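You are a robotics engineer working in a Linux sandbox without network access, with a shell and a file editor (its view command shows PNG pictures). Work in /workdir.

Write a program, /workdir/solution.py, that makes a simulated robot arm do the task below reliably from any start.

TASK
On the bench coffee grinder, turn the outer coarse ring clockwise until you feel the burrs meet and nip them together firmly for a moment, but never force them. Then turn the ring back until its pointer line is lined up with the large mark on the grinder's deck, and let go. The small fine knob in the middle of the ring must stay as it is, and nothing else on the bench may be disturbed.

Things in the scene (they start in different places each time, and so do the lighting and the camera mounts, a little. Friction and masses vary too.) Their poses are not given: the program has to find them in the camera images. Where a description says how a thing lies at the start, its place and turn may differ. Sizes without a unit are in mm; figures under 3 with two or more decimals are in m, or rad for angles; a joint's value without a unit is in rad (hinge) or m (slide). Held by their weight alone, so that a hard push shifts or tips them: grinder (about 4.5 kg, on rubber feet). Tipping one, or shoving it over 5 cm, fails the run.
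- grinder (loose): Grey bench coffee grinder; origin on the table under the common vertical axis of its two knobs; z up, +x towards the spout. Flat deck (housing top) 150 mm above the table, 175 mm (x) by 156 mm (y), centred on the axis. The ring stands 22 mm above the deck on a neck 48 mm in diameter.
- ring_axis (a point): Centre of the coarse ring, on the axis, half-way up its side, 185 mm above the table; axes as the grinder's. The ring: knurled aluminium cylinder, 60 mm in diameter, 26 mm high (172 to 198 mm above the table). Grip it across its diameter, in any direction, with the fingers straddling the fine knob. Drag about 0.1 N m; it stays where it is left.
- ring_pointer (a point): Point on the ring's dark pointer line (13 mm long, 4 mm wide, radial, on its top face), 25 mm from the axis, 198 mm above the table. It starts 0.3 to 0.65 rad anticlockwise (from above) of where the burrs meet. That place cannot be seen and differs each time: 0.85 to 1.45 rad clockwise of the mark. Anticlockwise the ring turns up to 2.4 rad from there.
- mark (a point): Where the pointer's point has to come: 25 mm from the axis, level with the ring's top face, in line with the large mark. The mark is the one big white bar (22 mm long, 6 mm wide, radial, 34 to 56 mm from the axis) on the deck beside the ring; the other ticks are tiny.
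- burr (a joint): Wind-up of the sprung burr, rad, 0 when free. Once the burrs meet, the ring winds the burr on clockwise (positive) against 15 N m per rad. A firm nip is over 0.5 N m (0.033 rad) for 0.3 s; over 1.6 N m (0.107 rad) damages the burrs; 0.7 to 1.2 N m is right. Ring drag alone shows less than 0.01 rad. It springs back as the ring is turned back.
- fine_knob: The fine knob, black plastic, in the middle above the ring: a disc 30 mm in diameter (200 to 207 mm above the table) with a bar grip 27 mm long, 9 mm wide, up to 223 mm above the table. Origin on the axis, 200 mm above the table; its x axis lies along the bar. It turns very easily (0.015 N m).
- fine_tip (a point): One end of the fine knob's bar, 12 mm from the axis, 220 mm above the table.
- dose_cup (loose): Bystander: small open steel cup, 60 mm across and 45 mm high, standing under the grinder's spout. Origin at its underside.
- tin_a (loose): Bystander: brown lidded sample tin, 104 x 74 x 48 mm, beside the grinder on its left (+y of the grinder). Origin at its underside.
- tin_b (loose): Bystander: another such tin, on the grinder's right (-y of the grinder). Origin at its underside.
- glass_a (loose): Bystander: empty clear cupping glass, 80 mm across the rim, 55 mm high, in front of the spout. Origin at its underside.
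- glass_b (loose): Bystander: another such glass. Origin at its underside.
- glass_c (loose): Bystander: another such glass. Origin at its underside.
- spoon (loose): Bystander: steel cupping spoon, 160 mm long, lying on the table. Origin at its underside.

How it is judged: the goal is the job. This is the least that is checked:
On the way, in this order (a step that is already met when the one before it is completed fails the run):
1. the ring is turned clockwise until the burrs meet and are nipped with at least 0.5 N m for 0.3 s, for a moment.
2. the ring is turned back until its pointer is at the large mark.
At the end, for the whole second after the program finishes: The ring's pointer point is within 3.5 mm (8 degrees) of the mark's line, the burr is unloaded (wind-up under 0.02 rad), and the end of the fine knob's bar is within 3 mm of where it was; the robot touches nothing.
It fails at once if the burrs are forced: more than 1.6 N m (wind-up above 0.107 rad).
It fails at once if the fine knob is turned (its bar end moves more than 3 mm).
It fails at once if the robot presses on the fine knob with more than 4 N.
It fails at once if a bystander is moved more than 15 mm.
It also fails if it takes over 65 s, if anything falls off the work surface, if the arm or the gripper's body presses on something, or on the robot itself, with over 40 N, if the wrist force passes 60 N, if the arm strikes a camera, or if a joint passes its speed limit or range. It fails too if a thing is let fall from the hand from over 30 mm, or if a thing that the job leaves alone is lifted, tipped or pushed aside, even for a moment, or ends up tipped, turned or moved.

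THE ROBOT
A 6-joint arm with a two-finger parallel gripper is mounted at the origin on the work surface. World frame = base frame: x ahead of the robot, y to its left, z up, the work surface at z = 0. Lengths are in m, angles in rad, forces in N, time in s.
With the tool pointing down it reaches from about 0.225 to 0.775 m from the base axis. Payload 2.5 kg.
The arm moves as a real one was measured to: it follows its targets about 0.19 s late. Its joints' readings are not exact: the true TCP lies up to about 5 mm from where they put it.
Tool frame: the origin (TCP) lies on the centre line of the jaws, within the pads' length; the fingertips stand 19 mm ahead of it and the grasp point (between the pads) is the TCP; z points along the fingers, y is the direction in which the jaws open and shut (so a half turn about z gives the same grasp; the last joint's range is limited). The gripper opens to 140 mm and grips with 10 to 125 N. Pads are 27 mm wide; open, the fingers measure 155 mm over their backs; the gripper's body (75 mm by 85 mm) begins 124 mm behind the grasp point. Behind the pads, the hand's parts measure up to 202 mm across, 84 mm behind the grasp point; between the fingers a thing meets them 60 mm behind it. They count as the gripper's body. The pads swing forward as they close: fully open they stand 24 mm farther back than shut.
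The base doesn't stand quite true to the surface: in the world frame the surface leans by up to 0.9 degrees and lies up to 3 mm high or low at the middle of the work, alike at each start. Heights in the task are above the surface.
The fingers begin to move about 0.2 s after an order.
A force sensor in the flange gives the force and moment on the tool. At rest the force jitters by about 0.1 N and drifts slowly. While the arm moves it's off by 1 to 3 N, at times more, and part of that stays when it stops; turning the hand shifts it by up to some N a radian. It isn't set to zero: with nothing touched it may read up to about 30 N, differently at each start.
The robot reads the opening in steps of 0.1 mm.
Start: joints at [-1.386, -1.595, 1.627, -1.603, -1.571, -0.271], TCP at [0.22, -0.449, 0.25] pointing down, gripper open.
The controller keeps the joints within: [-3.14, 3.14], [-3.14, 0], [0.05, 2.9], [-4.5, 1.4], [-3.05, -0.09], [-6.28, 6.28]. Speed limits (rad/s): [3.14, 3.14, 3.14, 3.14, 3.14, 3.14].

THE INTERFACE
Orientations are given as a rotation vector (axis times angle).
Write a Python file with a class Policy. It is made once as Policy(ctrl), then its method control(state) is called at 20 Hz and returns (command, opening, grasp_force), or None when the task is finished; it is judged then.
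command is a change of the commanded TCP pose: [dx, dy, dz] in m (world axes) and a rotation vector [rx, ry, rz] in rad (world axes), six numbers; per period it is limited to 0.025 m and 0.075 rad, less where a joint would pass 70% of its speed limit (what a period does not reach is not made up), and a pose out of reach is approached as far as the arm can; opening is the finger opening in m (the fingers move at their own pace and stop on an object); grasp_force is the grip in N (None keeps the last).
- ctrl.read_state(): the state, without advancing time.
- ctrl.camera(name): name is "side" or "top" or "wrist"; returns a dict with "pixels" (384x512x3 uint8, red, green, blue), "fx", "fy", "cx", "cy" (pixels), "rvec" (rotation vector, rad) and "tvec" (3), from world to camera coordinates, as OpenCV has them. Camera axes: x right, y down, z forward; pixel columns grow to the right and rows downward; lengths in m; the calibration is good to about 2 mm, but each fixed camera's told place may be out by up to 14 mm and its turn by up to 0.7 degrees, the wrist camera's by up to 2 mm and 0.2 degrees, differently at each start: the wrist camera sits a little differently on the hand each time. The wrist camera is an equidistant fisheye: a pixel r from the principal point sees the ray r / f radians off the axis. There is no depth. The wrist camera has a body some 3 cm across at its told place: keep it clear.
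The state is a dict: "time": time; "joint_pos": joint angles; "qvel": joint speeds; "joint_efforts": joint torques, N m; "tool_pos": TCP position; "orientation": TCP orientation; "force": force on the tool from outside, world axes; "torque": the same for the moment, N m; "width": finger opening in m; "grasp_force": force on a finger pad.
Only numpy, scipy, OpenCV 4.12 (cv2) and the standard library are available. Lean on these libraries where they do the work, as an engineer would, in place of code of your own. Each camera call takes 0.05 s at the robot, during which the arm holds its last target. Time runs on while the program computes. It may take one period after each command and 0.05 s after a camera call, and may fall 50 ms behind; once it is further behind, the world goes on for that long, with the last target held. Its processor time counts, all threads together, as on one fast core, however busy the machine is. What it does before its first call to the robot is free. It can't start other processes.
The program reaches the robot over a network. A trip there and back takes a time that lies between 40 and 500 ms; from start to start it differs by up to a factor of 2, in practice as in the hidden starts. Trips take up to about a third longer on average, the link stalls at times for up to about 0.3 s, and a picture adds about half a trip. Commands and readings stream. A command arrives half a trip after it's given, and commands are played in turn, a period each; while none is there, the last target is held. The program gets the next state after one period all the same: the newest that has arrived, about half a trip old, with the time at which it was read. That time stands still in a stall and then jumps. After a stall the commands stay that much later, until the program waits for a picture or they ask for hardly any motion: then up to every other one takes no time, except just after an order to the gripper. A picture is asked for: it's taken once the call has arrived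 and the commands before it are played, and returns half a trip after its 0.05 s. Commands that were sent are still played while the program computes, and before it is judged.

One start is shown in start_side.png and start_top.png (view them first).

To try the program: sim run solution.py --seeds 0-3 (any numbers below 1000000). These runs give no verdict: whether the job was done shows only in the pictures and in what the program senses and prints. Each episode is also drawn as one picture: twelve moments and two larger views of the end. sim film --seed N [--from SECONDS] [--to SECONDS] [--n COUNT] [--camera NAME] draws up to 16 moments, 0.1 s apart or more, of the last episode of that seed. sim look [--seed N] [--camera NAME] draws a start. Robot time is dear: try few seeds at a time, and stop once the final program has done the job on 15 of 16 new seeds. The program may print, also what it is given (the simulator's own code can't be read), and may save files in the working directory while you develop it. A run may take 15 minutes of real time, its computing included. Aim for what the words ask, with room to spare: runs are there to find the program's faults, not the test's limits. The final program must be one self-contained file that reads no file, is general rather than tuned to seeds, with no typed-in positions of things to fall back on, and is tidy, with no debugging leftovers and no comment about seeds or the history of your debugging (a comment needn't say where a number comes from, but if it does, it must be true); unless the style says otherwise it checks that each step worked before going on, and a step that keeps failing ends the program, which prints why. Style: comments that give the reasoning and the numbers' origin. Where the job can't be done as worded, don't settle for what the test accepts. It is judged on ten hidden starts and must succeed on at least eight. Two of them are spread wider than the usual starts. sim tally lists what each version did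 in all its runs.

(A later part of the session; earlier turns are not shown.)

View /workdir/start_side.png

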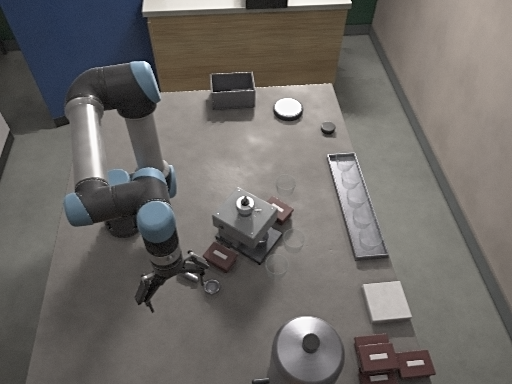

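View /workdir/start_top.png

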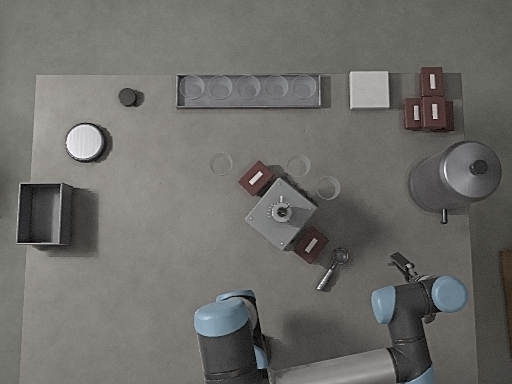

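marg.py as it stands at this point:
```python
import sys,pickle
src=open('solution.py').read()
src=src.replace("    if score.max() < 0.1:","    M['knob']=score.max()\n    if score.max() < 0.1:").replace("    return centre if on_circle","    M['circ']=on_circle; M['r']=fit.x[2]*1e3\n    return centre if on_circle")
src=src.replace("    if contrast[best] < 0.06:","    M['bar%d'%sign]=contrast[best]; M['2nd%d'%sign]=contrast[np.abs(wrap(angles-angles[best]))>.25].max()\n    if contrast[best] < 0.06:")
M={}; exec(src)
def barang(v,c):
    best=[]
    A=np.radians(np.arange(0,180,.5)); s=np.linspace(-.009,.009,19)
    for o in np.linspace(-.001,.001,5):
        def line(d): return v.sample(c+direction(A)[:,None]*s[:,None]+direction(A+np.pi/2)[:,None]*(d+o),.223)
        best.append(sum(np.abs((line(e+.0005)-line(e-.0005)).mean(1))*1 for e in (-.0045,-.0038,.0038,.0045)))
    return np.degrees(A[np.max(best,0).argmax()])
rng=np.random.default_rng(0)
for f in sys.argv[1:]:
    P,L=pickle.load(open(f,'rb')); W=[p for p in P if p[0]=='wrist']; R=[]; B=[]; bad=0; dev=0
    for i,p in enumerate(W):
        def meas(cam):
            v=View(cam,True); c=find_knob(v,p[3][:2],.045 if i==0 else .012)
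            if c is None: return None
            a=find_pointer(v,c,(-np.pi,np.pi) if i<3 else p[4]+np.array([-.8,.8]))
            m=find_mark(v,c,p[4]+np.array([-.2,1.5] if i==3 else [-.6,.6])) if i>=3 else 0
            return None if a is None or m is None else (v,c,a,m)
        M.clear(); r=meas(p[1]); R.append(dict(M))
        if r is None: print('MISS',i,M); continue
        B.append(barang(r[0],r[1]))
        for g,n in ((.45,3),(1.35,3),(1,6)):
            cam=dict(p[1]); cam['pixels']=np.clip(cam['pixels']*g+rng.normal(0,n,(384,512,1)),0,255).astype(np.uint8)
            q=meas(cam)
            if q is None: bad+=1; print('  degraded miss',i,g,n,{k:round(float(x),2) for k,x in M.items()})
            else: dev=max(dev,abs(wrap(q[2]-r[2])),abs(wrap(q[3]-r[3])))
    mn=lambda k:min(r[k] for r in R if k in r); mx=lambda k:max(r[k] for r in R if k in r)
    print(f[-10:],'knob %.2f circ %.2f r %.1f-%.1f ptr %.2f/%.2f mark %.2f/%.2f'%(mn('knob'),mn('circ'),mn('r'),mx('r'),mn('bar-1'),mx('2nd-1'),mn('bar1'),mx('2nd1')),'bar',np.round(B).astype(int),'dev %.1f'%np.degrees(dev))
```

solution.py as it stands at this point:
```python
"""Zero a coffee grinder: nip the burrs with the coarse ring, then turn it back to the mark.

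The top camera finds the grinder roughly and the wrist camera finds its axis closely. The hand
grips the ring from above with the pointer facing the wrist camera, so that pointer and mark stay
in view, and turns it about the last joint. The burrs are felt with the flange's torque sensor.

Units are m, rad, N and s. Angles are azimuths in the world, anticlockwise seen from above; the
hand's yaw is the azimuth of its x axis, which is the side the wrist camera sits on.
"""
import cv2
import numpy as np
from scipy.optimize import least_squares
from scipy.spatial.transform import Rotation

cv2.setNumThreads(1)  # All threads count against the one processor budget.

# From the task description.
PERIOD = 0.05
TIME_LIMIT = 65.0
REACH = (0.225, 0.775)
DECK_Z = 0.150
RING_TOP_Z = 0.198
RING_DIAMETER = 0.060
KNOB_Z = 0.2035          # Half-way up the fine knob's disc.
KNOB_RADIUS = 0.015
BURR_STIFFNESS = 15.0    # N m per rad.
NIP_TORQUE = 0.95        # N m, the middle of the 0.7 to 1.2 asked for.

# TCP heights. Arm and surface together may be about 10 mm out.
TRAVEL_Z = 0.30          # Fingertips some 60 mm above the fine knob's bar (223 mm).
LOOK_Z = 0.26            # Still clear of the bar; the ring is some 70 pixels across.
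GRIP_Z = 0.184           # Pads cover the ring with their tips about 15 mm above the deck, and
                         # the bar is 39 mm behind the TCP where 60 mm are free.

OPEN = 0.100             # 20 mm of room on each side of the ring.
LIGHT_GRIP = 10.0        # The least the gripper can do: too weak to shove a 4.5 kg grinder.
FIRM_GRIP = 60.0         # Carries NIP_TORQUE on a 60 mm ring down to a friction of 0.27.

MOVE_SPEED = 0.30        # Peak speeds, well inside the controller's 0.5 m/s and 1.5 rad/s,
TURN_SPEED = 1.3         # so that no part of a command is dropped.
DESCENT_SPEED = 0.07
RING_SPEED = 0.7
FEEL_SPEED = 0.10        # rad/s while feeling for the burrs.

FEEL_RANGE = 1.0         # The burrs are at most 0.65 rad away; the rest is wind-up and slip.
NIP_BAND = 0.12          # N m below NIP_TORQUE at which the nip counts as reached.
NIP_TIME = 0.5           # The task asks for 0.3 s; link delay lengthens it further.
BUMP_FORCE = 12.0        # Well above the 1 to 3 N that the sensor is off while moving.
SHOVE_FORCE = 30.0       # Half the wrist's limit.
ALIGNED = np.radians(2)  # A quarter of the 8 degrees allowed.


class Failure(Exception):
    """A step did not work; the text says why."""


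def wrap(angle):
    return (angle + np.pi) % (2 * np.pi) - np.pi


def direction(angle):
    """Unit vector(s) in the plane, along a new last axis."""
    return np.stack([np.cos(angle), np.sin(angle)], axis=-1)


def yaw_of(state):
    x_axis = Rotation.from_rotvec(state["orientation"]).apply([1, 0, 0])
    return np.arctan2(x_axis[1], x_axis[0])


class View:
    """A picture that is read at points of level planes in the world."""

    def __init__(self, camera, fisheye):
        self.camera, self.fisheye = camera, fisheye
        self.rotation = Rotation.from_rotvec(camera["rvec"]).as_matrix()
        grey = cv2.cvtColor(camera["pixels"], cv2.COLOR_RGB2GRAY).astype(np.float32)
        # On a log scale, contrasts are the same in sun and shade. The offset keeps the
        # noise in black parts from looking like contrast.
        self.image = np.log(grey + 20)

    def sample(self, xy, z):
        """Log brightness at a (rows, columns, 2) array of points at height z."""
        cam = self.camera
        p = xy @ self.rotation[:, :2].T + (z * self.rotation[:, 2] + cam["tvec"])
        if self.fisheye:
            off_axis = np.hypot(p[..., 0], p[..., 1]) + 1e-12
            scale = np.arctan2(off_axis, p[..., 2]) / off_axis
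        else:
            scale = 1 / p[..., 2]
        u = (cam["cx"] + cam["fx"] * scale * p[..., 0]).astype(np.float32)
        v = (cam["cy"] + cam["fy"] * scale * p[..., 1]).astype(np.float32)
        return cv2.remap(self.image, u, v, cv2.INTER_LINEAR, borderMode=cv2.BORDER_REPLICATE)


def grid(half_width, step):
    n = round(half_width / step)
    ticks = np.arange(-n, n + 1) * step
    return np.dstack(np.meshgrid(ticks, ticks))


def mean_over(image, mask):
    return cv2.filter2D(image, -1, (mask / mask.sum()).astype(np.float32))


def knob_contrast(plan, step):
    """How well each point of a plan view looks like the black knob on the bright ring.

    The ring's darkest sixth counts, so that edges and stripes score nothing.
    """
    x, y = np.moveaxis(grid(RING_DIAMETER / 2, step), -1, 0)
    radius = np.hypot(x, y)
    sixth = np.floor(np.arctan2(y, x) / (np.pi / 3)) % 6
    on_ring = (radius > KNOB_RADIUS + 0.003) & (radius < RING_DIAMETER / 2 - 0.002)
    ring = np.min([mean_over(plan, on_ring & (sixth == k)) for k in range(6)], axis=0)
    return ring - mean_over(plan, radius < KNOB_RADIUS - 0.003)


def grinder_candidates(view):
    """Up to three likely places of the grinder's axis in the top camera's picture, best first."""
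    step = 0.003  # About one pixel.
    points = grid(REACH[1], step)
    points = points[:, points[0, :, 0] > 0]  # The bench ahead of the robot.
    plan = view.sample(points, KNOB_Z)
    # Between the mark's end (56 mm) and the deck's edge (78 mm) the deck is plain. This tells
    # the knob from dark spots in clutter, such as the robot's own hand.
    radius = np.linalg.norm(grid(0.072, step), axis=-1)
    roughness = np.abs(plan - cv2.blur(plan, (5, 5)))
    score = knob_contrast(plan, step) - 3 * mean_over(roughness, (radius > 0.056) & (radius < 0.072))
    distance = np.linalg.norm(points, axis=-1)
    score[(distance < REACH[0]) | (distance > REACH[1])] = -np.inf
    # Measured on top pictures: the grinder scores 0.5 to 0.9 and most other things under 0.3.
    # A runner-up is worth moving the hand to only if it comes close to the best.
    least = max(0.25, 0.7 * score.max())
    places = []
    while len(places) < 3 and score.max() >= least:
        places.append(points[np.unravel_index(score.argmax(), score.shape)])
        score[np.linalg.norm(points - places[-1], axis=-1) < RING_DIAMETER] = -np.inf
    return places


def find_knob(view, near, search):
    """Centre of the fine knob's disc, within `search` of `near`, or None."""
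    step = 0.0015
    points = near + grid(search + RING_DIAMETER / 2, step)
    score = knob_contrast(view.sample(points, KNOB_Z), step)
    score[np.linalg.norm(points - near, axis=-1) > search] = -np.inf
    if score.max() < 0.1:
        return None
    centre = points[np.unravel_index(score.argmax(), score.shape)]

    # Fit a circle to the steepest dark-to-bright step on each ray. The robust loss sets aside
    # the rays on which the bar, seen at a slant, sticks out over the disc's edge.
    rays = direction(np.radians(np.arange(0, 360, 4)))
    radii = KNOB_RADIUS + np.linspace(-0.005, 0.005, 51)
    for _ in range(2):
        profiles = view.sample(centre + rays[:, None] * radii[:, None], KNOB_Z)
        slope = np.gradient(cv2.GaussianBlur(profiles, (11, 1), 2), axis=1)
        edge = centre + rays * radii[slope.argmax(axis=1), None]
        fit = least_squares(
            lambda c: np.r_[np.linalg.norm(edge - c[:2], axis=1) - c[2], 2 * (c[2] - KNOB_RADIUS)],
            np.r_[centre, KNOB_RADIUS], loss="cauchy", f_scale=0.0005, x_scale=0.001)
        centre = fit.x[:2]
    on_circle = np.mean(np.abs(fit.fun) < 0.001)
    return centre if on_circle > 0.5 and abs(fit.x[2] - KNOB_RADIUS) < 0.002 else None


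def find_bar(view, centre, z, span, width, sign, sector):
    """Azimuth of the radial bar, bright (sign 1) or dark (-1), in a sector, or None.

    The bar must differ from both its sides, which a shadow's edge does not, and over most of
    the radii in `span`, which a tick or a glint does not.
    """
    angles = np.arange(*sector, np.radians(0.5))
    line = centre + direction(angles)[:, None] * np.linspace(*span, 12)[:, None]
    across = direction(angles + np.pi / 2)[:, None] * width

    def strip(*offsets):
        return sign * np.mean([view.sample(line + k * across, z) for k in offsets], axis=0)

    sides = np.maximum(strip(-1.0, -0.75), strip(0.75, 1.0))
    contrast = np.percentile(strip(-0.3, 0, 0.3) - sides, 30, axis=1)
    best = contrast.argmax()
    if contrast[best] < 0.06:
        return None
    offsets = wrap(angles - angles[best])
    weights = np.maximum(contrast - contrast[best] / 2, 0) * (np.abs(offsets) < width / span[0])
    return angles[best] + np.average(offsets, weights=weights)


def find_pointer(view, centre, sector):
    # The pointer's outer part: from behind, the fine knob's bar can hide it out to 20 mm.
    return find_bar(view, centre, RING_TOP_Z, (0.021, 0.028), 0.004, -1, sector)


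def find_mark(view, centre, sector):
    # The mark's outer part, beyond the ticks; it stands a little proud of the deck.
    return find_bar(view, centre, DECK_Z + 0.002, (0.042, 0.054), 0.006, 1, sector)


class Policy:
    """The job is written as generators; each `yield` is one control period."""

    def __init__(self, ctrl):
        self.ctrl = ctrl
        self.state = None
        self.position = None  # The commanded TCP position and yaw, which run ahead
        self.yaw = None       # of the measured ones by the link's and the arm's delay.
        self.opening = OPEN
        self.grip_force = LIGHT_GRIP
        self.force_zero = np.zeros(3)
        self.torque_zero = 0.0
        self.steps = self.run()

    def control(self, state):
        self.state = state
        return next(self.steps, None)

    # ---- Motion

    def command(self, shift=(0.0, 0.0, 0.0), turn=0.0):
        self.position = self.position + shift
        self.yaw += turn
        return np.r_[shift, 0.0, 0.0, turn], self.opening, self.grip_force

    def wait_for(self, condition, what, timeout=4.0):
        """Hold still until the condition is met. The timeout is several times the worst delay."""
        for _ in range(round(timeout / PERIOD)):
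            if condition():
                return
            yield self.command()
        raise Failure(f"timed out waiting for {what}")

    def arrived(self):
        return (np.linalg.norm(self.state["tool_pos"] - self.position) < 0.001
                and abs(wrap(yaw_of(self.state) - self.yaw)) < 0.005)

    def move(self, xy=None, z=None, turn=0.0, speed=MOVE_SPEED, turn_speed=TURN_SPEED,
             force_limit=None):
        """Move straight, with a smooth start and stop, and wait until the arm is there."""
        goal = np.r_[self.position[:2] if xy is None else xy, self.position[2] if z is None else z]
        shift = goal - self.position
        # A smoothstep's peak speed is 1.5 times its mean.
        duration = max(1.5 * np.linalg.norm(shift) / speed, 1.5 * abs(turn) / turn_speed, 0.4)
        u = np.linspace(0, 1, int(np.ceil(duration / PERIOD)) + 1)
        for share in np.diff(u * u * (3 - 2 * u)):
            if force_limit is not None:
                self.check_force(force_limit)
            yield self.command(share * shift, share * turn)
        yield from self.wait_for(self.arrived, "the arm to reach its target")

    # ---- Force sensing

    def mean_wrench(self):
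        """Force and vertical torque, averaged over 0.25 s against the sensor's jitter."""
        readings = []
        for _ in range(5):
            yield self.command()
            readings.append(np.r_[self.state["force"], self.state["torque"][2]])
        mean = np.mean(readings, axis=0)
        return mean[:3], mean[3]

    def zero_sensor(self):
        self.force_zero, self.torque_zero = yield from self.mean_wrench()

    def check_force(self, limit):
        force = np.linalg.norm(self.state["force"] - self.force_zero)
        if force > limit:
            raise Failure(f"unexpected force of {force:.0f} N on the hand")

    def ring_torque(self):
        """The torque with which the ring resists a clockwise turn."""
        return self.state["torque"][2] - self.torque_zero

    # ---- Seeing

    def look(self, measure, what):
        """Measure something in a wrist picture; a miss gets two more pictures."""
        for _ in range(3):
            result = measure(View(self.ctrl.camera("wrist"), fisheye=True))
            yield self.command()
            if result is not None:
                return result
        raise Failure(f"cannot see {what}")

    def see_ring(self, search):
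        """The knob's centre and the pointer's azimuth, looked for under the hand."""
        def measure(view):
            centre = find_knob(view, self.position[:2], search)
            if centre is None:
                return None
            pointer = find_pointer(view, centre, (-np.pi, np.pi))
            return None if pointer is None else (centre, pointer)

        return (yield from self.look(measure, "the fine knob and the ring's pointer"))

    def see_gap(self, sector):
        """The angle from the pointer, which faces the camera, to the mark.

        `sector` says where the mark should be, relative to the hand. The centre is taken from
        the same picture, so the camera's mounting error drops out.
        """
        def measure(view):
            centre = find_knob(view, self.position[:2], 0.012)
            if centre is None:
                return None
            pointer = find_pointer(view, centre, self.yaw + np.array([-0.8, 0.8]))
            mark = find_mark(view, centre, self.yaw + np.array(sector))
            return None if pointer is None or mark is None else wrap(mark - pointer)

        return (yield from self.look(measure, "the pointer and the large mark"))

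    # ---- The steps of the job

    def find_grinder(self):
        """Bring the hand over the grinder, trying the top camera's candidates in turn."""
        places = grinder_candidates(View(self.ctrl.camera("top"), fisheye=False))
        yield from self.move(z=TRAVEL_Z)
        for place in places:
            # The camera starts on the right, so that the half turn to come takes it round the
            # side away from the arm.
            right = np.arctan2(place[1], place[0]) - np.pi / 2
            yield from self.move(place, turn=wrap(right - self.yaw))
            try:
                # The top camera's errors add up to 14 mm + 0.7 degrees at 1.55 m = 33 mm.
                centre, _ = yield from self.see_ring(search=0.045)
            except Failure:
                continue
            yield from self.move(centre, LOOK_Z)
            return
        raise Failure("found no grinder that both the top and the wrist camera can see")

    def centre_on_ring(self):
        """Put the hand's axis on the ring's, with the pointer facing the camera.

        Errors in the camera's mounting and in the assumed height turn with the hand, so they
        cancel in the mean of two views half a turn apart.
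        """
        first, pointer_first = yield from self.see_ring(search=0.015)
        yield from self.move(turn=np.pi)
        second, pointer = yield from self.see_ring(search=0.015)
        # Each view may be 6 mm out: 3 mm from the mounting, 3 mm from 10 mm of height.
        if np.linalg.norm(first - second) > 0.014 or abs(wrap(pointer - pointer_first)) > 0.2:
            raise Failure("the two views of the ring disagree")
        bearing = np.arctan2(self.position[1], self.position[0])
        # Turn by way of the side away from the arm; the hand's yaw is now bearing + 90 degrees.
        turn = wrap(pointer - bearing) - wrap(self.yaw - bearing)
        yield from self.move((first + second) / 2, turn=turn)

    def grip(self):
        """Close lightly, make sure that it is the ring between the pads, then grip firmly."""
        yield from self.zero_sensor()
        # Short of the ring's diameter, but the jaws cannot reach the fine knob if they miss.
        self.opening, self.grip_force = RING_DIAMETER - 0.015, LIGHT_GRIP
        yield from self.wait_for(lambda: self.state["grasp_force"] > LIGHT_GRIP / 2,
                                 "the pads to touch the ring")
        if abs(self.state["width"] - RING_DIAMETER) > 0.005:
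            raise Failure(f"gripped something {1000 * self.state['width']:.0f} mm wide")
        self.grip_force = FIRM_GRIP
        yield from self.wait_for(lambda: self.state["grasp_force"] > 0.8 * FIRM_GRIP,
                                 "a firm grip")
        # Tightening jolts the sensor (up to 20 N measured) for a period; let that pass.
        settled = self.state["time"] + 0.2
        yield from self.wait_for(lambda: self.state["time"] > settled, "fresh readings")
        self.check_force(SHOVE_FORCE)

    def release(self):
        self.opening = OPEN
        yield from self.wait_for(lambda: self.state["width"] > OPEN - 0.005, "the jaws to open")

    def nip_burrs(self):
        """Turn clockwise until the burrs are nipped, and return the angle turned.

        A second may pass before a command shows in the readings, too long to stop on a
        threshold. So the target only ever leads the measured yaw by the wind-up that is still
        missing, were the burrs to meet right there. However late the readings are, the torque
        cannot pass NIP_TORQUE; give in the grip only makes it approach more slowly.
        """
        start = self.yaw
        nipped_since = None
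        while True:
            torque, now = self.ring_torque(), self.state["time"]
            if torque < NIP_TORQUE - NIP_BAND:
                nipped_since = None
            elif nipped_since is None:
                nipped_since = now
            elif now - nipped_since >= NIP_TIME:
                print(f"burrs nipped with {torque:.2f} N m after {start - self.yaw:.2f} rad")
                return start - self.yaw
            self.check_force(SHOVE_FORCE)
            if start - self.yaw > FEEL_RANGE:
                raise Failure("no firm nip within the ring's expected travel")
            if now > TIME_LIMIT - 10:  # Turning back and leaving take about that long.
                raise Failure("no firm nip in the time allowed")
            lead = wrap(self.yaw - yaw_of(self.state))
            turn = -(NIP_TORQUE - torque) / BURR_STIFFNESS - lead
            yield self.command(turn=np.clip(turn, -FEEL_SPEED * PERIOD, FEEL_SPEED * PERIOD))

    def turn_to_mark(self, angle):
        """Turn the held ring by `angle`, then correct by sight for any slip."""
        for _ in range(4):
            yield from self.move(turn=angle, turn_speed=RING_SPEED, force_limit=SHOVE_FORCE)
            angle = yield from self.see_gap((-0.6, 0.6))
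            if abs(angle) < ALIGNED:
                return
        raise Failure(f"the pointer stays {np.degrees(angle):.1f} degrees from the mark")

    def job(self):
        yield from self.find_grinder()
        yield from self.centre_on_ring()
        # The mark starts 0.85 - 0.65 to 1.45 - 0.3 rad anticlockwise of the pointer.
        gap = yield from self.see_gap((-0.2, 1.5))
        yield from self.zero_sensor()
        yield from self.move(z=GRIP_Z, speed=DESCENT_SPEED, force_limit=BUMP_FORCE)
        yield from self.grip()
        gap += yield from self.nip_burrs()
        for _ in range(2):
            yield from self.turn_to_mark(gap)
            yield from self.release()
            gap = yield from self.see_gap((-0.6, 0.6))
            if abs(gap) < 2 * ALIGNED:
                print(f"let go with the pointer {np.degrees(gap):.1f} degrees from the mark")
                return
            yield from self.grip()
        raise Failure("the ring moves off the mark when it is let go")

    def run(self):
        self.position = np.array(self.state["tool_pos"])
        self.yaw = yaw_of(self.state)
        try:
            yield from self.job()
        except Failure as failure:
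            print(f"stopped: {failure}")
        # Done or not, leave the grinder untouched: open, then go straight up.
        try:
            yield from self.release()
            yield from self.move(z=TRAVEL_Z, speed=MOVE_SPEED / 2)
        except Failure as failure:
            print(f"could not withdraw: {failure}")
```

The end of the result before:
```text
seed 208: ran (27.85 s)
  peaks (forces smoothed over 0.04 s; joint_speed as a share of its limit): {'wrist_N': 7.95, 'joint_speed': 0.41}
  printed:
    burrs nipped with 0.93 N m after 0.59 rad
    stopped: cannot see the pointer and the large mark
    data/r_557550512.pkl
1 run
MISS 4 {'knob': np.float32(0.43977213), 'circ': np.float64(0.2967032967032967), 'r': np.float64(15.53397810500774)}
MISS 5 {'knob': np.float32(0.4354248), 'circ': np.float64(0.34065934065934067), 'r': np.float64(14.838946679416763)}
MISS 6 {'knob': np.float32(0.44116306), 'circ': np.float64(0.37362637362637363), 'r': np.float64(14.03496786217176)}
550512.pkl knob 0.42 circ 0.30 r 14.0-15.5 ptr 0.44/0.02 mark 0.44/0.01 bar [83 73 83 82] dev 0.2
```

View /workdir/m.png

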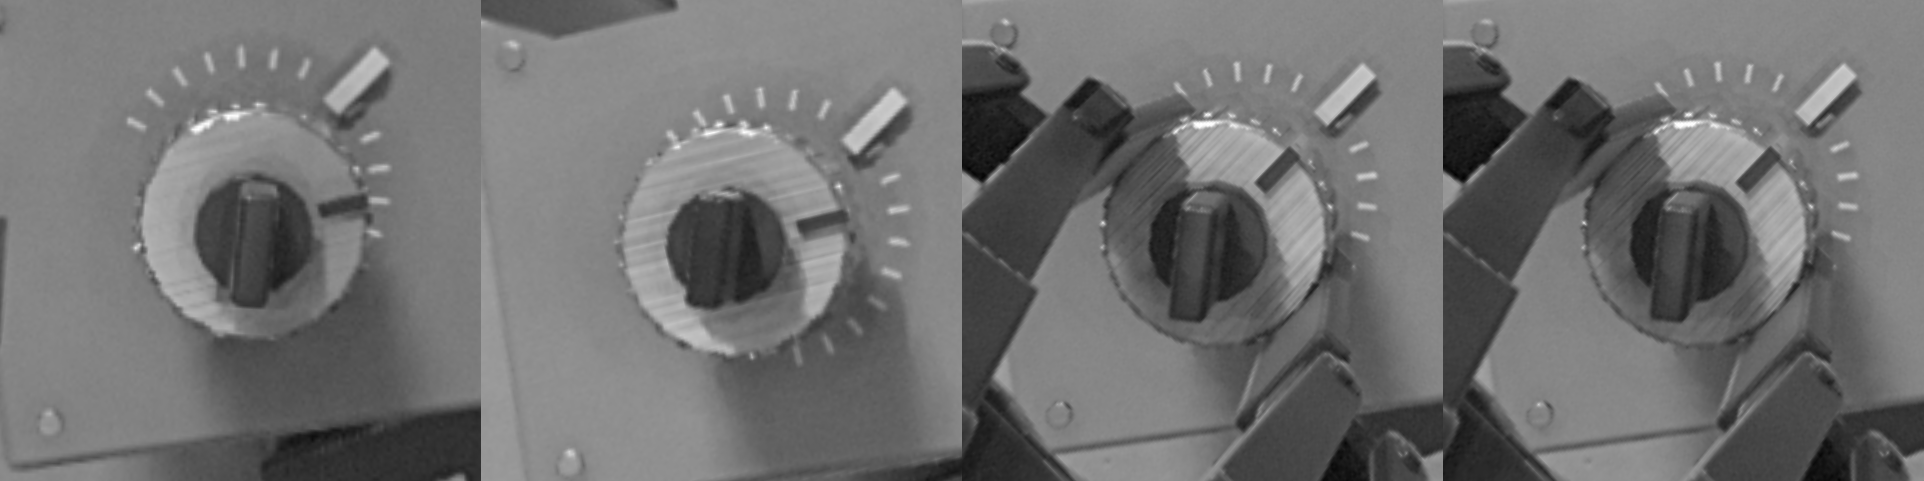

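```bash
cd /workdir; cp solution.py sol_v5.py; python3 - <<'E'
s=open('solution.py').read()
old=s[s.index("    step = 0.0015\n"):s.index("    # Fit a circle to the steepest")]
new='''    step = 0.001
    points = near + grid(search + RING_DIAMETER / 2, step)
    plan = view.sample(points, KNOB_Z)
    # The dark spot says roughly where the knob is, but a shadow on the ring or a sheen on the
    # knob can pull it aside by several mm. The disc's outline picks the centre within it.
    contrast = knob_contrast(plan, step)
    contrast[np.linalg.norm(points - near, axis=-1) > search] = -np.inf
    if contrast.max() < 0.1:
        return None
    score = np.where(contrast > contrast.max() / 3, knob_outline(plan, step), -np.inf)
    centre = points[np.unravel_index(score.argmax(), score.shape)]

'''
s=s.replace(old,new)
s=s.replace('''def grinder_candidates(view):''','''def knob_outline(plan, step):
    """How much of a dark disc's outline, of the knob's size, surrounds each point of a plan view.

    Edges count by their direction and hardly by their strength, so a shaded part of the
    outline weighs as much as a lit one.
    """
    gradient = np.dstack([cv2.Sobel(plan, -1, 1, 0), cv2.Sobel(plan, -1, 0, 1)]) / 8
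    gradient /= np.linalg.norm(gradient, axis=-1, keepdims=True) + 0.03  # Damps mere noise.
    offsets = grid(KNOB_RADIUS + step, step)
    rim = np.abs(np.linalg.norm(offsets, axis=-1) - KNOB_RADIUS) < step
    outward = (offsets * rim[..., None] / (KNOB_RADIUS * rim.sum())).astype(np.float32)
    return sum(cv2.filter2D(gradient[..., k], -1, outward[..., k]) for k in range(2))


def grinder_candidates(view):''')
open('solution.py','w').write(s)
E
cat > t3.py <<'E'
import pickle,glob,time,numpy as np
def load(f,key):
    src=open(f).read().replace("    rays = direction","    M['c0']=centre\n    rays = direction").replace("    return centre if on_circle","    M['circ']=on_circle\n    return centre if on_circle")
    d={'M':{}}; exec(src,d); return d
A=load('sol_v5.py',0); B=load('solution.py',0)
pics=[(c,st['tool_pos'][:2],.045) for f in glob.glob('data/p1*') for c,st in pickle.load(open(f,'rb'))[0]]
for f in glob.glob('old/r_*')+glob.glob('data/r_*'):
    pics+=[(p[1],p[3][:2],.045 if i==1 else .012) for i,p in enumerate(pickle.load(open(f,'rb'))[0]) if i]
rng=np.random.default_rng(1); rows=[]; miss=[0,0]; n=0; tm=0
for cam,near,s in pics:
    t=time.process_time(); b=B['find_knob'](B['View'](cam,True),near,s); tm=max(tm,time.process_time()-t)
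    a=A['find_knob'](A['View'](cam,True),near,s)
    rows.append([np.linalg.norm(A['M']['c0']-b)*1e3,np.linalg.norm(B['M']['c0']-b)*1e3,np.nan if a is None else np.linalg.norm(a-b)*1e3,B['M']['circ']])
    if a is None: print('old miss',np.round(rows[-1],2))
    # synthetic hard shadows through the ring, plus noise
    P=B['Rotation'].from_rotvec(cam['rvec']).apply([*b,.2])+cam['tvec']; uv=np.array([cam['cx'],cam['cy']])+cam['fx']*P[:2]/P[2]
    for k in range(4):
        th=rng.uniform(0,6.28); y,x=np.mgrid[:384,:512]; d=(x-uv[0])*np.cos(th)+(y-uv[1])*np.sin(th)-rng.uniform(-30,30)
        c2=dict(cam); c2['pixels']=np.clip(cam['pixels']*(1-.4/(1+np.exp(-d/1.5)))[...,None]+rng.normal(0,3,(384,512,1)),0,255).astype(np.uint8); n+=1
        for j,D in enumerate((A,B)):
            r=D['find_knob'](D['View'](c2,True),near,s); miss[j]+= r is None or np.linalg.norm(r-b)>.001
rows=np.array(rows); print(len(rows),'max seed err old/new, max change',np.nanmax(rows,0)[:3].round(2),'min circ',rows[:,3].min().round(2),'cpu',round(tm,3)); print('shadowed misses old/new',miss,'of',n)
E
python3 t3.py; python3 marg.py data/r_*
```

```text
old miss [7.43 0.39  nan 0.81]
old miss [7.39 0.42  nan 0.82]
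old miss [7.43 0.38  nan 0.82]
76 max seed err old/new, max change [7.43 1.87 0.05] min circ 0.66 cpu 0.02
shadowed misses old/new [np.int64(15), np.int64(6)] of 304
Traceback (most recent call last):
  File "/workdir/marg.py", line 32, in <module>
    print(f[-10:],'knob %.2f circ %.2f r %.1f-%.1f ptr %.2f/%.2f mark %.2f/%.2f'%(mn('knob'),mn('circ'),mn('r'),mx('r'),mn('bar-1'),mx('2nd-1'),mn('bar1'),mx('2nd1')),'bar',np.round(B).astype(int),'dev %.1f'%np.degrees(dev))
                                                                                  ~~^^^^^^^^
  File "/workdir/marg.py", line 31, in <lambda>
    mn=lambda k:min(r[k] for r in R if k in r); mx=lambda k:max(r[k] for r in R if k in r)
                ~~~^^^^^^^^^^^^^^^^^^^^^^^^^^^
ValueError: min() iterable argument is empty
```

```bash
cd /workdir; sed -e 's/    return centre if on_circle","    M/&/' -e "s/^    d={'M':{}}; exec/    src=src.replace('    if contrast.max() < 0.1:','    M[\"con\"]=contrast.max(); M[\"circ\"]=-1\\\\n    if contrast.max() < 0.1:')\n&/" -e "s/^rows=np.array/        if r is None or np.linalg.norm(r-b)>.001: print(s,None if r is None else np.linalg.norm(r-b),B['M'])\n&/" t3.py > t4.py; python3 t4.py
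```

```text
0.012 None {'con': np.float32(0.0055384636), 'circ': -1, 'c0': array([ 0.5295272 , -0.18135434])}
0.012 None {'con': np.float32(0.037570953), 'circ': -1, 'c0': array([ 0.5295272 , -0.18135434])}
0.012 None {'con': np.float32(0.08660126), 'circ': -1, 'c0': array([ 0.48502661, -0.08859955])}
0.012 None {'con': np.float32(0.14966011), 'circ': np.float64(0.38461538461538464), 'c0': array([0.50107985, 0.061438  ])}
old miss [7.43 0.39  nan 0.81]
0.012 None {'con': np.float32(0.15212822), 'circ': np.float64(0.3076923076923077), 'c0': array([ 0.52033808, -0.03409226])}
old miss [7.39 0.42  nan 0.82]
0.012 None {'con': np.float32(0.14839172), 'circ': np.float64(0.3076923076923077), 'c0': array([ 0.52233808, -0.03509226])}
old miss [7.43 0.38  nan 0.82]
76 max seed err old/new, max change [7.43 1.87 0.05] min circ 0.66 cpu 0.02
shadowed misses old/new [np.int64(15), np.int64(6)] of 304
```

```bash
cd /workdir; python3 - <<'E'
s=open('solution.py').read()
old=s[s.index("    # The dark spot says roughly"):s.index("    centre = points[np.unravel_index(score.argmax(), score.shape)]\n\n    # Fit")]
new='''    # The outline leads, because a shadow on the ring or a sheen on the knob can pull the
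    # darkest spot aside by several mm.
    score = knob_outline(plan, step) + 0.3 * knob_contrast(plan, step)
    score[np.linalg.norm(points - near, axis=-1) > search] = -np.inf
'''
open('solution.py','w').write(s.replace(old,new))
E
cat >> t3.py <<'E'
fp=0;n=0
for cam,near,s in pics[::2]:
    for th in (0,1.5,3,4.5):
        n+=1; fp+= B['find_knob'](B['View'](cam,True),near+.12*B['direction'](th),.045) is not None
print('false positives',fp,'of',n)
E
python3 t3.py
```

```text
old miss [7.43 0.39  nan 0.81]
old miss [7.39 0.42  nan 0.82]
old miss [7.43 0.38  nan 0.82]
76 max seed err old/new, max change [7.43 1.87 0.05] min circ 0.66 cpu 0.021
shadowed misses old/new [np.int64(15), np.int64(0)] of 304
false positives 19 of 152
```

```bash
cd /workdir; python3 - <<'E'
s=open('t3.py').read()
s=s.replace("    d={'M':{}}","    src=src.replace('    centre = points[np.unr','    M[\"s\"]=score.max()\\n    centre = points[np.unr')\n    d={'M':{}}")
s=s.replace("rng=np","T=[];T2=[];F=[]\nrng=np").replace("    a=A['find","    T.append(B['M']['s'])\n    a=A['find").replace("rows=np.array","        T2.append(B['M']['s'])\nrows=np.array").replace(" is not None\n"," is not None; F.append(B['M']['s'])\n")
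s+="print(np.sort(T)[:5],np.sort(T2)[:5],np.sort(F)[-8:])\n"
open('t4.py','w').write(s)
E
python3 t4.py
```

```text
old miss [7.43 0.39  nan 0.81]
old miss [7.39 0.42  nan 0.82]
old miss [7.43 0.38  nan 0.82]
76 max seed err old/new, max change [7.43 1.87 0.05] min circ 0.66 cpu 0.021
shadowed misses old/new [np.int64(15), np.int64(0)] of 304
false positives 19 of 152
[0.67501163 0.69489676 0.7013142  0.71205306 0.71846926] [0.5811393  0.5866025  0.59683865 0.60632324 0.6170603 ] [0.8033778  0.83084255 0.85120314 0.8530987  0.8615036  0.8708367
 0.8717586  0.87206155]
```

```bash
cd /workdir; cat >> t4.py <<'E'
import cv2
tl=[];o=0
for cam,near,s in pics[::2]:
    for th in (0,1.5,3,4.5):
        v=B['View'](cam,True); q=near+.12*B['direction'](th); r=B['find_knob'](v,q,.045); o+=A['find_knob'](A['View'](cam,True),q,.045) is not None
        if r is not None:
            p=B['find_pointer'](v,r,(-np.pi,np.pi)); print(round(float(B['M']['s']),2),round(B['M']['circ'],2),p is not None,end=' | ')
            tl.append(np.exp(v.sample(r+B['grid'](.05,.0005),.2035))-20)
print('old fp',o)
cv2.imwrite('m.png',np.vstack([np.hstack(tl[i:i+6]) for i in (0,6,12)]).astype(np.uint8))
E
python3 t4.py | tail -1
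```

View /workdir/m.png

```text
0.37 0.51 False | 0.31 0.57 True | 0.61 0.51 True | 0.7 0.53 True | 0.2 0.66 False | 0.68 0.58 True | 0.36 0.52 False | 0.72 0.55 True | 0.2 0.66 False | 0.71 0.58 True | 0.65 0.57 False | 0.22 0.55 False | 0.87 0.52 True | 0.83 0.55 True | 0.3 0.51 True | 0.39 0.62 True | 0.72 0.55 True | 0.27 0.51 False | 0.67 0.53 True | old fp 12
```

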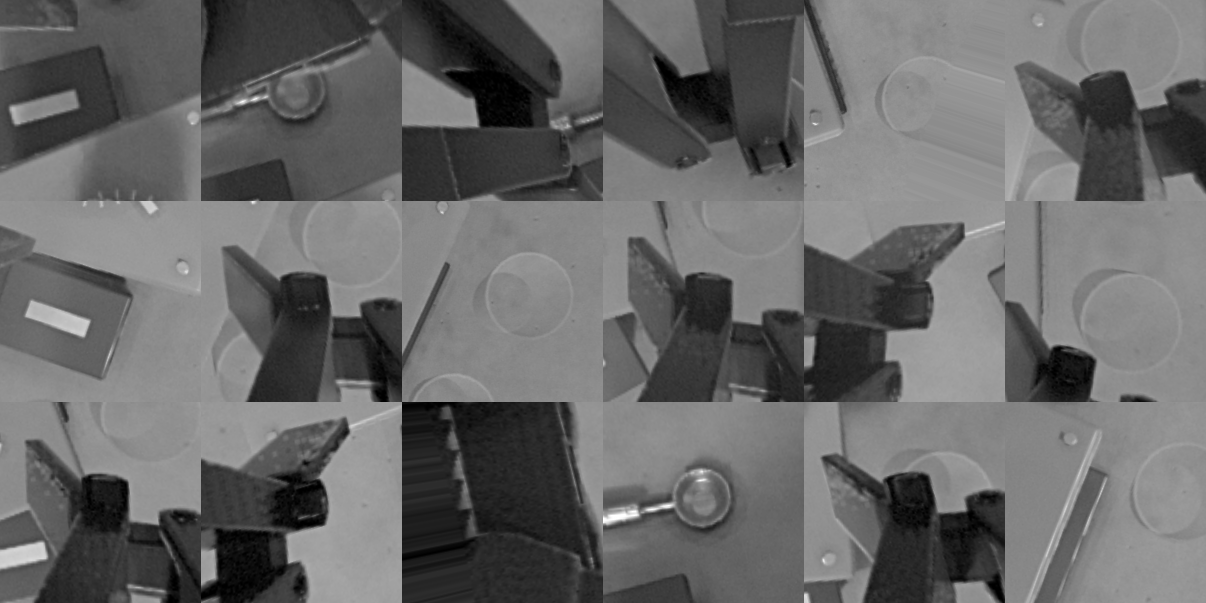

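```bash
cd /workdir; python3 - <<'E'
s=open('solution.py').read()
a='''> search] = -np.inf
'''
s=s.replace(a,a+'''    if score.max() < 0.45:  # Measured: over 0.65 for the knob, under 0.4 for glasses and spoon.
        return None
''')
open('solution.py','w').write(s)
E
python3 t3.py | tail -3; sim run solution.py --seeds 208 | grep -v -e printed: -e drawn;  sim run solution.py --seeds 300-307 | grep -v -e printed: -e drawn
```

```text
76 max seed err old/new, max change [7.43 1.87 0.05] min circ 0.66 cpu 0.023
shadowed misses old/new [np.int64(15), np.int64(0)] of 304
false positives 10 of 152
seed 208: ran (27.62 s)
  peaks (forces smoothed over 0.04 s; joint_speed as a share of its limit): {'wrist_N': 7.88, 'joint_speed': 0.41}
    burrs nipped with 0.93 N m after 0.59 rad
    let go with the pointer 0.7 degrees from the mark
1 run
seed 300: ran (28.71 s)
  peaks (forces smoothed over 0.04 s; joint_speed as a share of its limit): {'wrist_N': 7.92, 'joint_speed': 0.41}
    burrs nipped with 0.93 N m after 0.68 rad
    let go with the pointer 0.3 degrees from the mark
seed 301: ran (27.18 s)
  peaks (forces smoothed over 0.04 s; joint_speed as a share of its limit): {'wrist_N': 8.97, 'joint_speed': 0.41}
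    burrs nipped with 0.93 N m after 0.63 rad
    let go with the pointer 0.6 degrees from the mark
seed 302: ran (29.64 s)
  peaks (forces smoothed over 0.04 s; joint_speed as a share of its limit): {'wrist_N': 8.13, 'joint_speed': 0.41}
    burrs nipped with 0.92 N m after 0.69 rad
    let go with the pointer 1.6 degrees from the mark
seed 303: ran (29.15 s)
  peaks (forces smoothed over 0.04 s; joint_speed as a share of its limit): {'wrist_N': 8.94, 'joint_speed': 0.41}
    burrs nipped with 0.93 N m after 0.56 rad
    let go with the pointer 1.2 degrees from the mark
seed 304: ran (26.85 s)
  peaks (forces smoothed over 0.04 s; joint_speed as a share of its limit): {'wrist_N': 9.69, 'joint_speed': 0.41}
    burrs nipped with 0.93 N m after 0.45 rad
    let go with the pointer 0.9 degrees from the mark
seed 305: ran (29.67 s)
  peaks (forces smoothed over 0.04 s; joint_speed as a share of its limit): {'wrist_N': 8.87, 'joint_speed': 0.41}
    burrs nipped with 0.93 N m after 0.68 rad
    let go with the pointer 0.6 degrees from the mark
seed 306: ran (27.27 s)
  peaks (forces smoothed over 0.04 s; joint_speed as a share of its limit): {'wrist_N': 9.7, 'joint_speed': 0.41}
    burrs nipped with 0.93 N m after 0.49 rad
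    let go with the pointer 0.9 degrees from the mark
seed 307: ran (29.39 s)
  peaks (forces smoothed over 0.04 s; joint_speed as a share of its limit): {'wrist_N': 9.29, 'joint_speed': 0.41}
    burrs nipped with 0.93 N m after 0.59 rad
    let go with the pointer 0.3 degrees from the mark
8 run
```

```bash
cd /workdir; sim run solution.py --seeds 308-315 | grep -v -e printed: -e drawn; sim tally; python3 - <<'E'
import cv2,glob,numpy as np
fs=sorted(glob.glob('pics/film_*_3[01][0-9].png'),key=lambda f:f[-7:]); print(len(fs))
t=[cv2.resize(cv2.imread(f)[820:970,230:380],None,fx=2.4,fy=2.4,interpolation=cv2.INTER_CUBIC) for f in fs]
cv2.imwrite('m.png',np.vstack([np.hstack(t[i:i+4]) for i in range(0,16,4)]))
E
sed -n 88,175p solution.py
```

View /workdir/m.png

```text
seed 308: ran (28.26 s)
  peaks (forces smoothed over 0.04 s; joint_speed as a share of its limit): {'wrist_N': 8.16, 'joint_speed': 0.41}
    burrs nipped with 0.92 N m after 0.63 rad
    let go with the pointer 0.4 degrees from the mark
seed 309: ran (27.63 s)
  peaks (forces smoothed over 0.04 s; joint_speed as a share of its limit): {'wrist_N': 11.29, 'joint_speed': 0.41}
    burrs nipped with 0.92 N m after 0.62 rad
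    let go with the pointer -0.1 degrees from the mark
seed 310: ran (29.42 s)
  peaks (forces smoothed over 0.04 s; joint_speed as a share of its limit): {'wrist_N': 7.35, 'joint_speed': 0.41}
    burrs nipped with 0.92 N m after 0.60 rad
    let go with the pointer 1.2 degrees from the mark
seed 311: ran (28.61 s)
  peaks (forces smoothed over 0.04 s; joint_speed as a share of its limit): {'wrist_N': 9.17, 'joint_speed': 0.41}
    burrs nipped with 0.91 N m after 0.67 rad
    let go with the pointer 0.5 degrees from the mark
seed 312: ran (26.01 s)
  peaks (forces smoothed over 0.04 s; joint_speed as a share of its limit): {'wrist_N': 8.48, 'joint_speed': 0.41}
    burrs nipped with 0.94 N m after 0.39 rad
    let go with the pointer 1.6 degrees from the mark
seed 313: ran (30.72 s)
  peaks (forces smoothed over 0.04 s; joint_speed as a share of its limit): {'wrist_N': 9.13, 'joint_speed': 0.41}
    burrs nipped with 0.94 N m after 0.69 rad
    let go with the pointer -0.2 degrees from the mark
seed 314: ran (27.57 s)
  peaks (forces smoothed over 0.04 s; joint_speed as a share of its limit): {'wrist_N': 8.37, 'joint_speed': 0.41}
    burrs nipped with 0.93 N m after 0.48 rad
    let go with the pointer 0.5 degrees from the mark
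seed 315: ran (26.95 s)
  peaks (forces smoothed over 0.04 s; joint_speed as a share of its limit): {'wrist_N': 8.28, 'joint_speed': 0.41}
    burrs nipped with 0.93 N m after 0.51 rad
    let go with the pointer 0.1 degrees from the mark
8 run
version 1, probe0.py: 2 runs, on seeds 0-1; peak wrist force 0 N, highest fall 0 mm, largest shift of a thing to be left alone 0 mm
version 2, probe1.py: 3 runs, on seeds 0-2; peak wrist force 0 N, highest fall 0 mm, largest shift of a thing to be left alone 0 mm
version 3, dev.py: 3 runs, on seeds 0-2; peak wrist force 8 N, highest fall 0 mm, largest shift of a thing to be left alone 0 mm
version 4, dev.py: 8 runs, on seeds 100-107; peak wrist force 9 N, highest fall 0 mm, largest shift of a thing to be left alone 0 mm
version 5, solution.py: 16 runs, on seeds 200-215; peak wrist force 10 N, highest fall 0 mm, largest shift of a thing to be left alone 0 mm
version 6, dev.py: 1 runs, on seeds 208; peak wrist force 8 N, highest fall 0 mm, largest shift of a thing to be left alone 0 mm
version 7, solution.py as it stands: 17 runs, on seeds 208,300-315; peak wrist force 11 N, highest fall 0 mm, largest shift of a thing to be left alone 0 mm
16
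            scale = np.arctan2(off_axis, p[..., 2]) / off_axis
        else:
            scale = 1 / p[..., 2]
        u = (cam["cx"] + cam["fx"] * scale * p[..., 0]).astype(np.float32)
        v = (cam["cy"] + cam["fy"] * scale * p[..., 1]).astype(np.float32)
        return cv2.remap(self.image, u, v, cv2.INTER_LINEAR, borderMode=cv2.BORDER_REPLICATE)


def grid(half_width, step):
    n = round(half_width / step)
    ticks = np.arange(-n, n + 1) * step
    return np.dstack(np.meshgrid(ticks, ticks))


def mean_over(image, mask):
    return cv2.filter2D(image, -1, (mask / mask.sum()).astype(np.float32))


def knob_contrast(plan, step):
    """How well each point of a plan view looks like the black knob on the bright ring.

    The ring's darkest sixth counts, so that edges and stripes score nothing.
    """
    x, y = np.moveaxis(grid(RING_DIAMETER / 2, step), -1, 0)
    radius = np.hypot(x, y)
    sixth = np.floor(np.arctan2(y, x) / (np.pi / 3)) % 6
    on_ring = (radius > KNOB_RADIUS + 0.003) & (radius < RING_DIAMETER / 2 - 0.002)
    ring = np.min([mean_over(plan, on_ring & (sixth == k)) for k in range(6)], axis=0)
    return ring - mean_over(plan, radius < KNOB_RADIUS - 0.003)


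def knob_outline(plan, step):
    """How much of a dark disc's outline, of the knob's size, surrounds each point of a plan view.

    Edges count by their direction and hardly by their strength, so a shaded part of the
    outline weighs as much as a lit one.
    """
    gradient = np.dstack([cv2.Sobel(plan, -1, 1, 0), cv2.Sobel(plan, -1, 0, 1)]) / 8
    gradient /= np.linalg.norm(gradient, axis=-1, keepdims=True) + 0.03  # Damps mere noise.
    offsets = grid(KNOB_RADIUS + step, step)
    rim = np.abs(np.linalg.norm(offsets, axis=-1) - KNOB_RADIUS) < step
    outward = (offsets * rim[..., None] / (KNOB_RADIUS * rim.sum())).astype(np.float32)
    return sum(cv2.filter2D(gradient[..., k], -1, outward[..., k]) for k in range(2))


def grinder_candidates(view):
    """Up to three likely places of the grinder's axis in the top camera's picture, best first."""
    step = 0.003  # About one pixel.
    points = grid(REACH[1], step)
    points = points[:, points[0, :, 0] > 0]  # The bench ahead of the robot.
    plan = view.sample(points, KNOB_Z)
    # Between the mark's end (56 mm) and the deck's edge (78 mm) the deck is plain. This tells
    # the knob from dark spots in clutter, such as the robot's own hand.
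    radius = np.linalg.norm(grid(0.072, step), axis=-1)
    roughness = np.abs(plan - cv2.blur(plan, (5, 5)))
    score = knob_contrast(plan, step) - 3 * mean_over(roughness, (radius > 0.056) & (radius < 0.072))
    distance = np.linalg.norm(points, axis=-1)
    score[(distance < REACH[0]) | (distance > REACH[1])] = -np.inf
    # Measured on top pictures: the grinder scores 0.5 to 0.9 and most other things under 0.3.
    # A runner-up is worth moving the hand to only if it comes close to the best.
    least = max(0.25, 0.7 * score.max())
    places = []
    while len(places) < 3 and score.max() >= least:
        places.append(points[np.unravel_index(score.argmax(), score.shape)])
        score[np.linalg.norm(points - places[-1], axis=-1) < RING_DIAMETER] = -np.inf
    return places


def find_knob(view, near, search):
    """Centre of the fine knob's disc, within `search` of `near`, or None."""
    step = 0.001
    points = near + grid(search + RING_DIAMETER / 2, step)
    plan = view.sample(points, KNOB_Z)
    # The outline leads, because a shadow on the ring or a sheen on the knob can pull the
    # darkest spot aside by several mm.
    score = knob_outline(plan, step) + 0.3 * knob_contrast(plan, step)
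    score[np.linalg.norm(points - near, axis=-1) > search] = -np.inf
    if score.max() < 0.45:  # Measured: over 0.65 for the knob, under 0.4 for glasses and spoon.
        return None
    centre = points[np.unravel_index(score.argmax(), score.shape)]

    # Fit a circle to the steepest dark-to-bright step on each ray. The robust loss sets aside
    # the rays on which the bar, seen at a slant, sticks out over the disc's edge.
    rays = direction(np.radians(np.arange(0, 360, 4)))
    radii = KNOB_RADIUS + np.linspace(-0.005, 0.005, 51)
    for _ in range(2):
        profiles = view.sample(centre + rays[:, None] * radii[:, None], KNOB_Z)
        slope = np.gradient(cv2.GaussianBlur(profiles, (11, 1), 2), axis=1)
```

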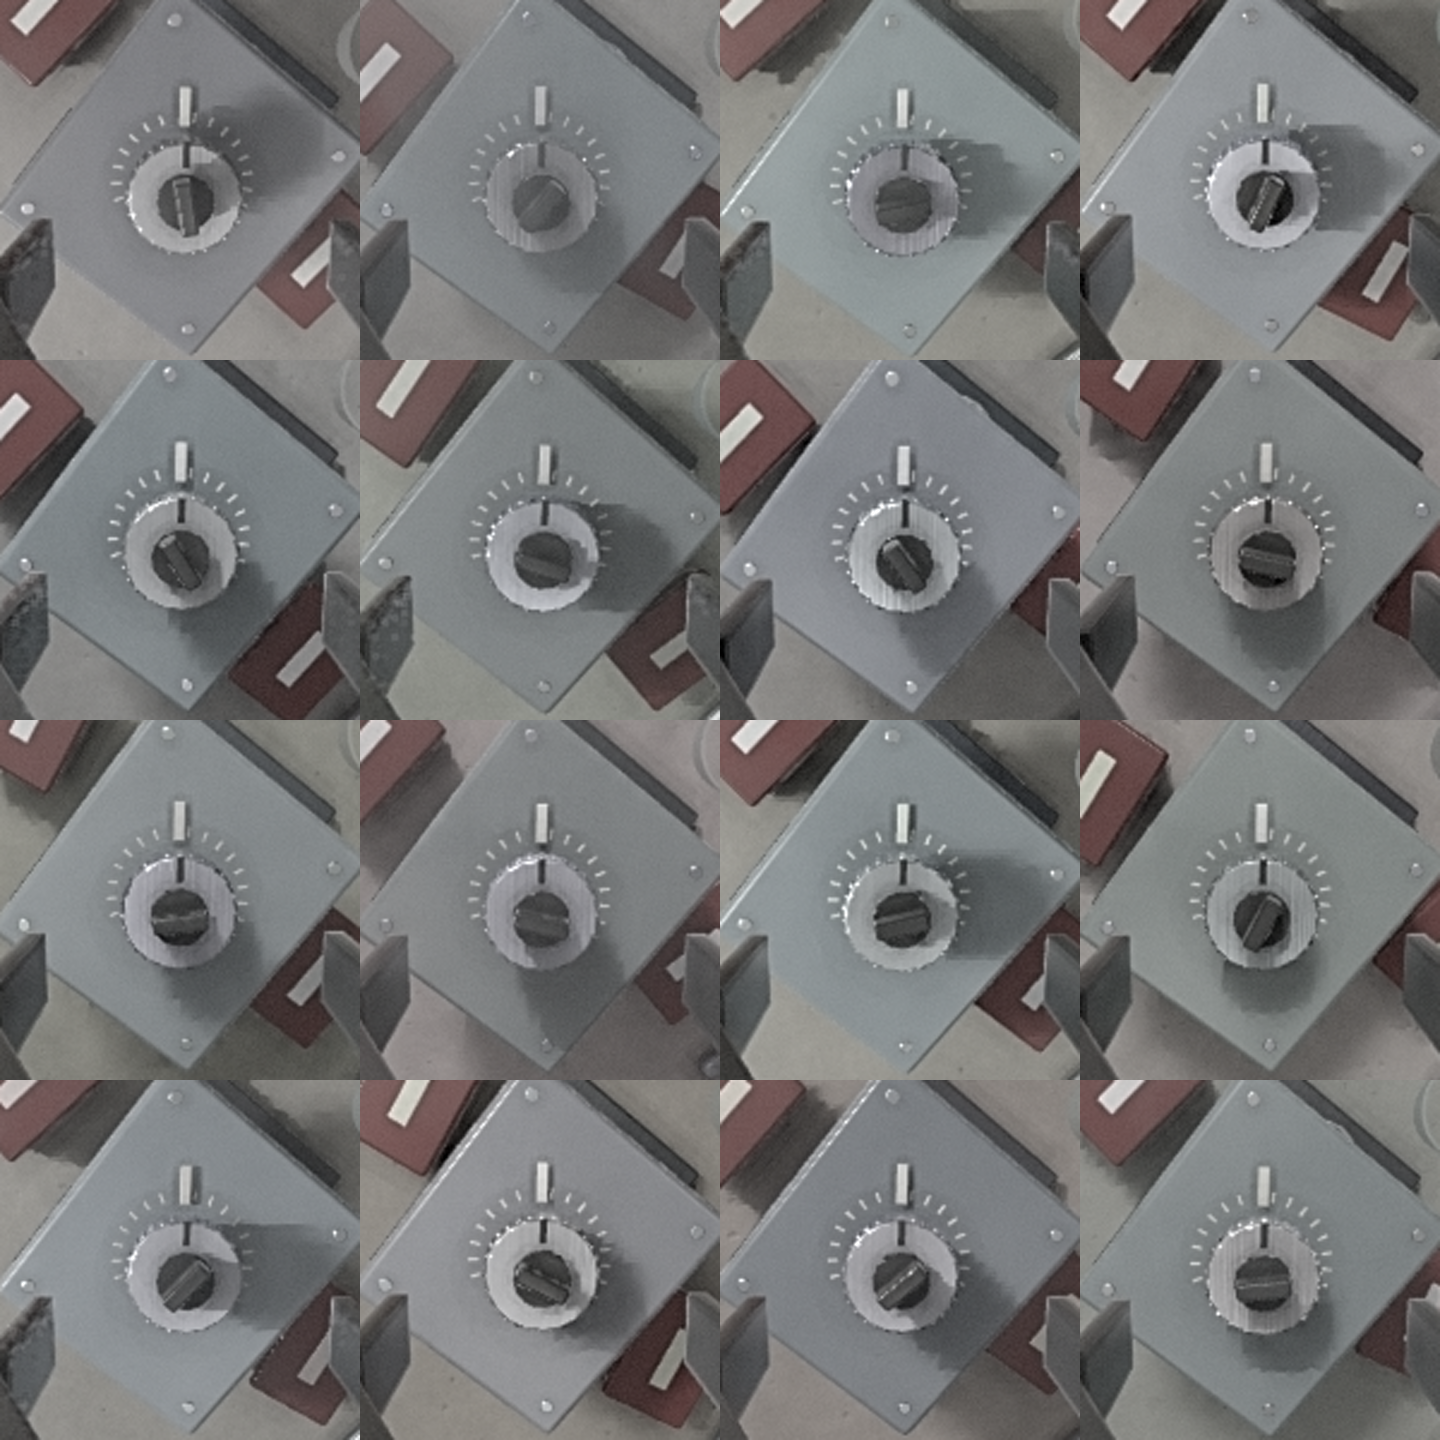

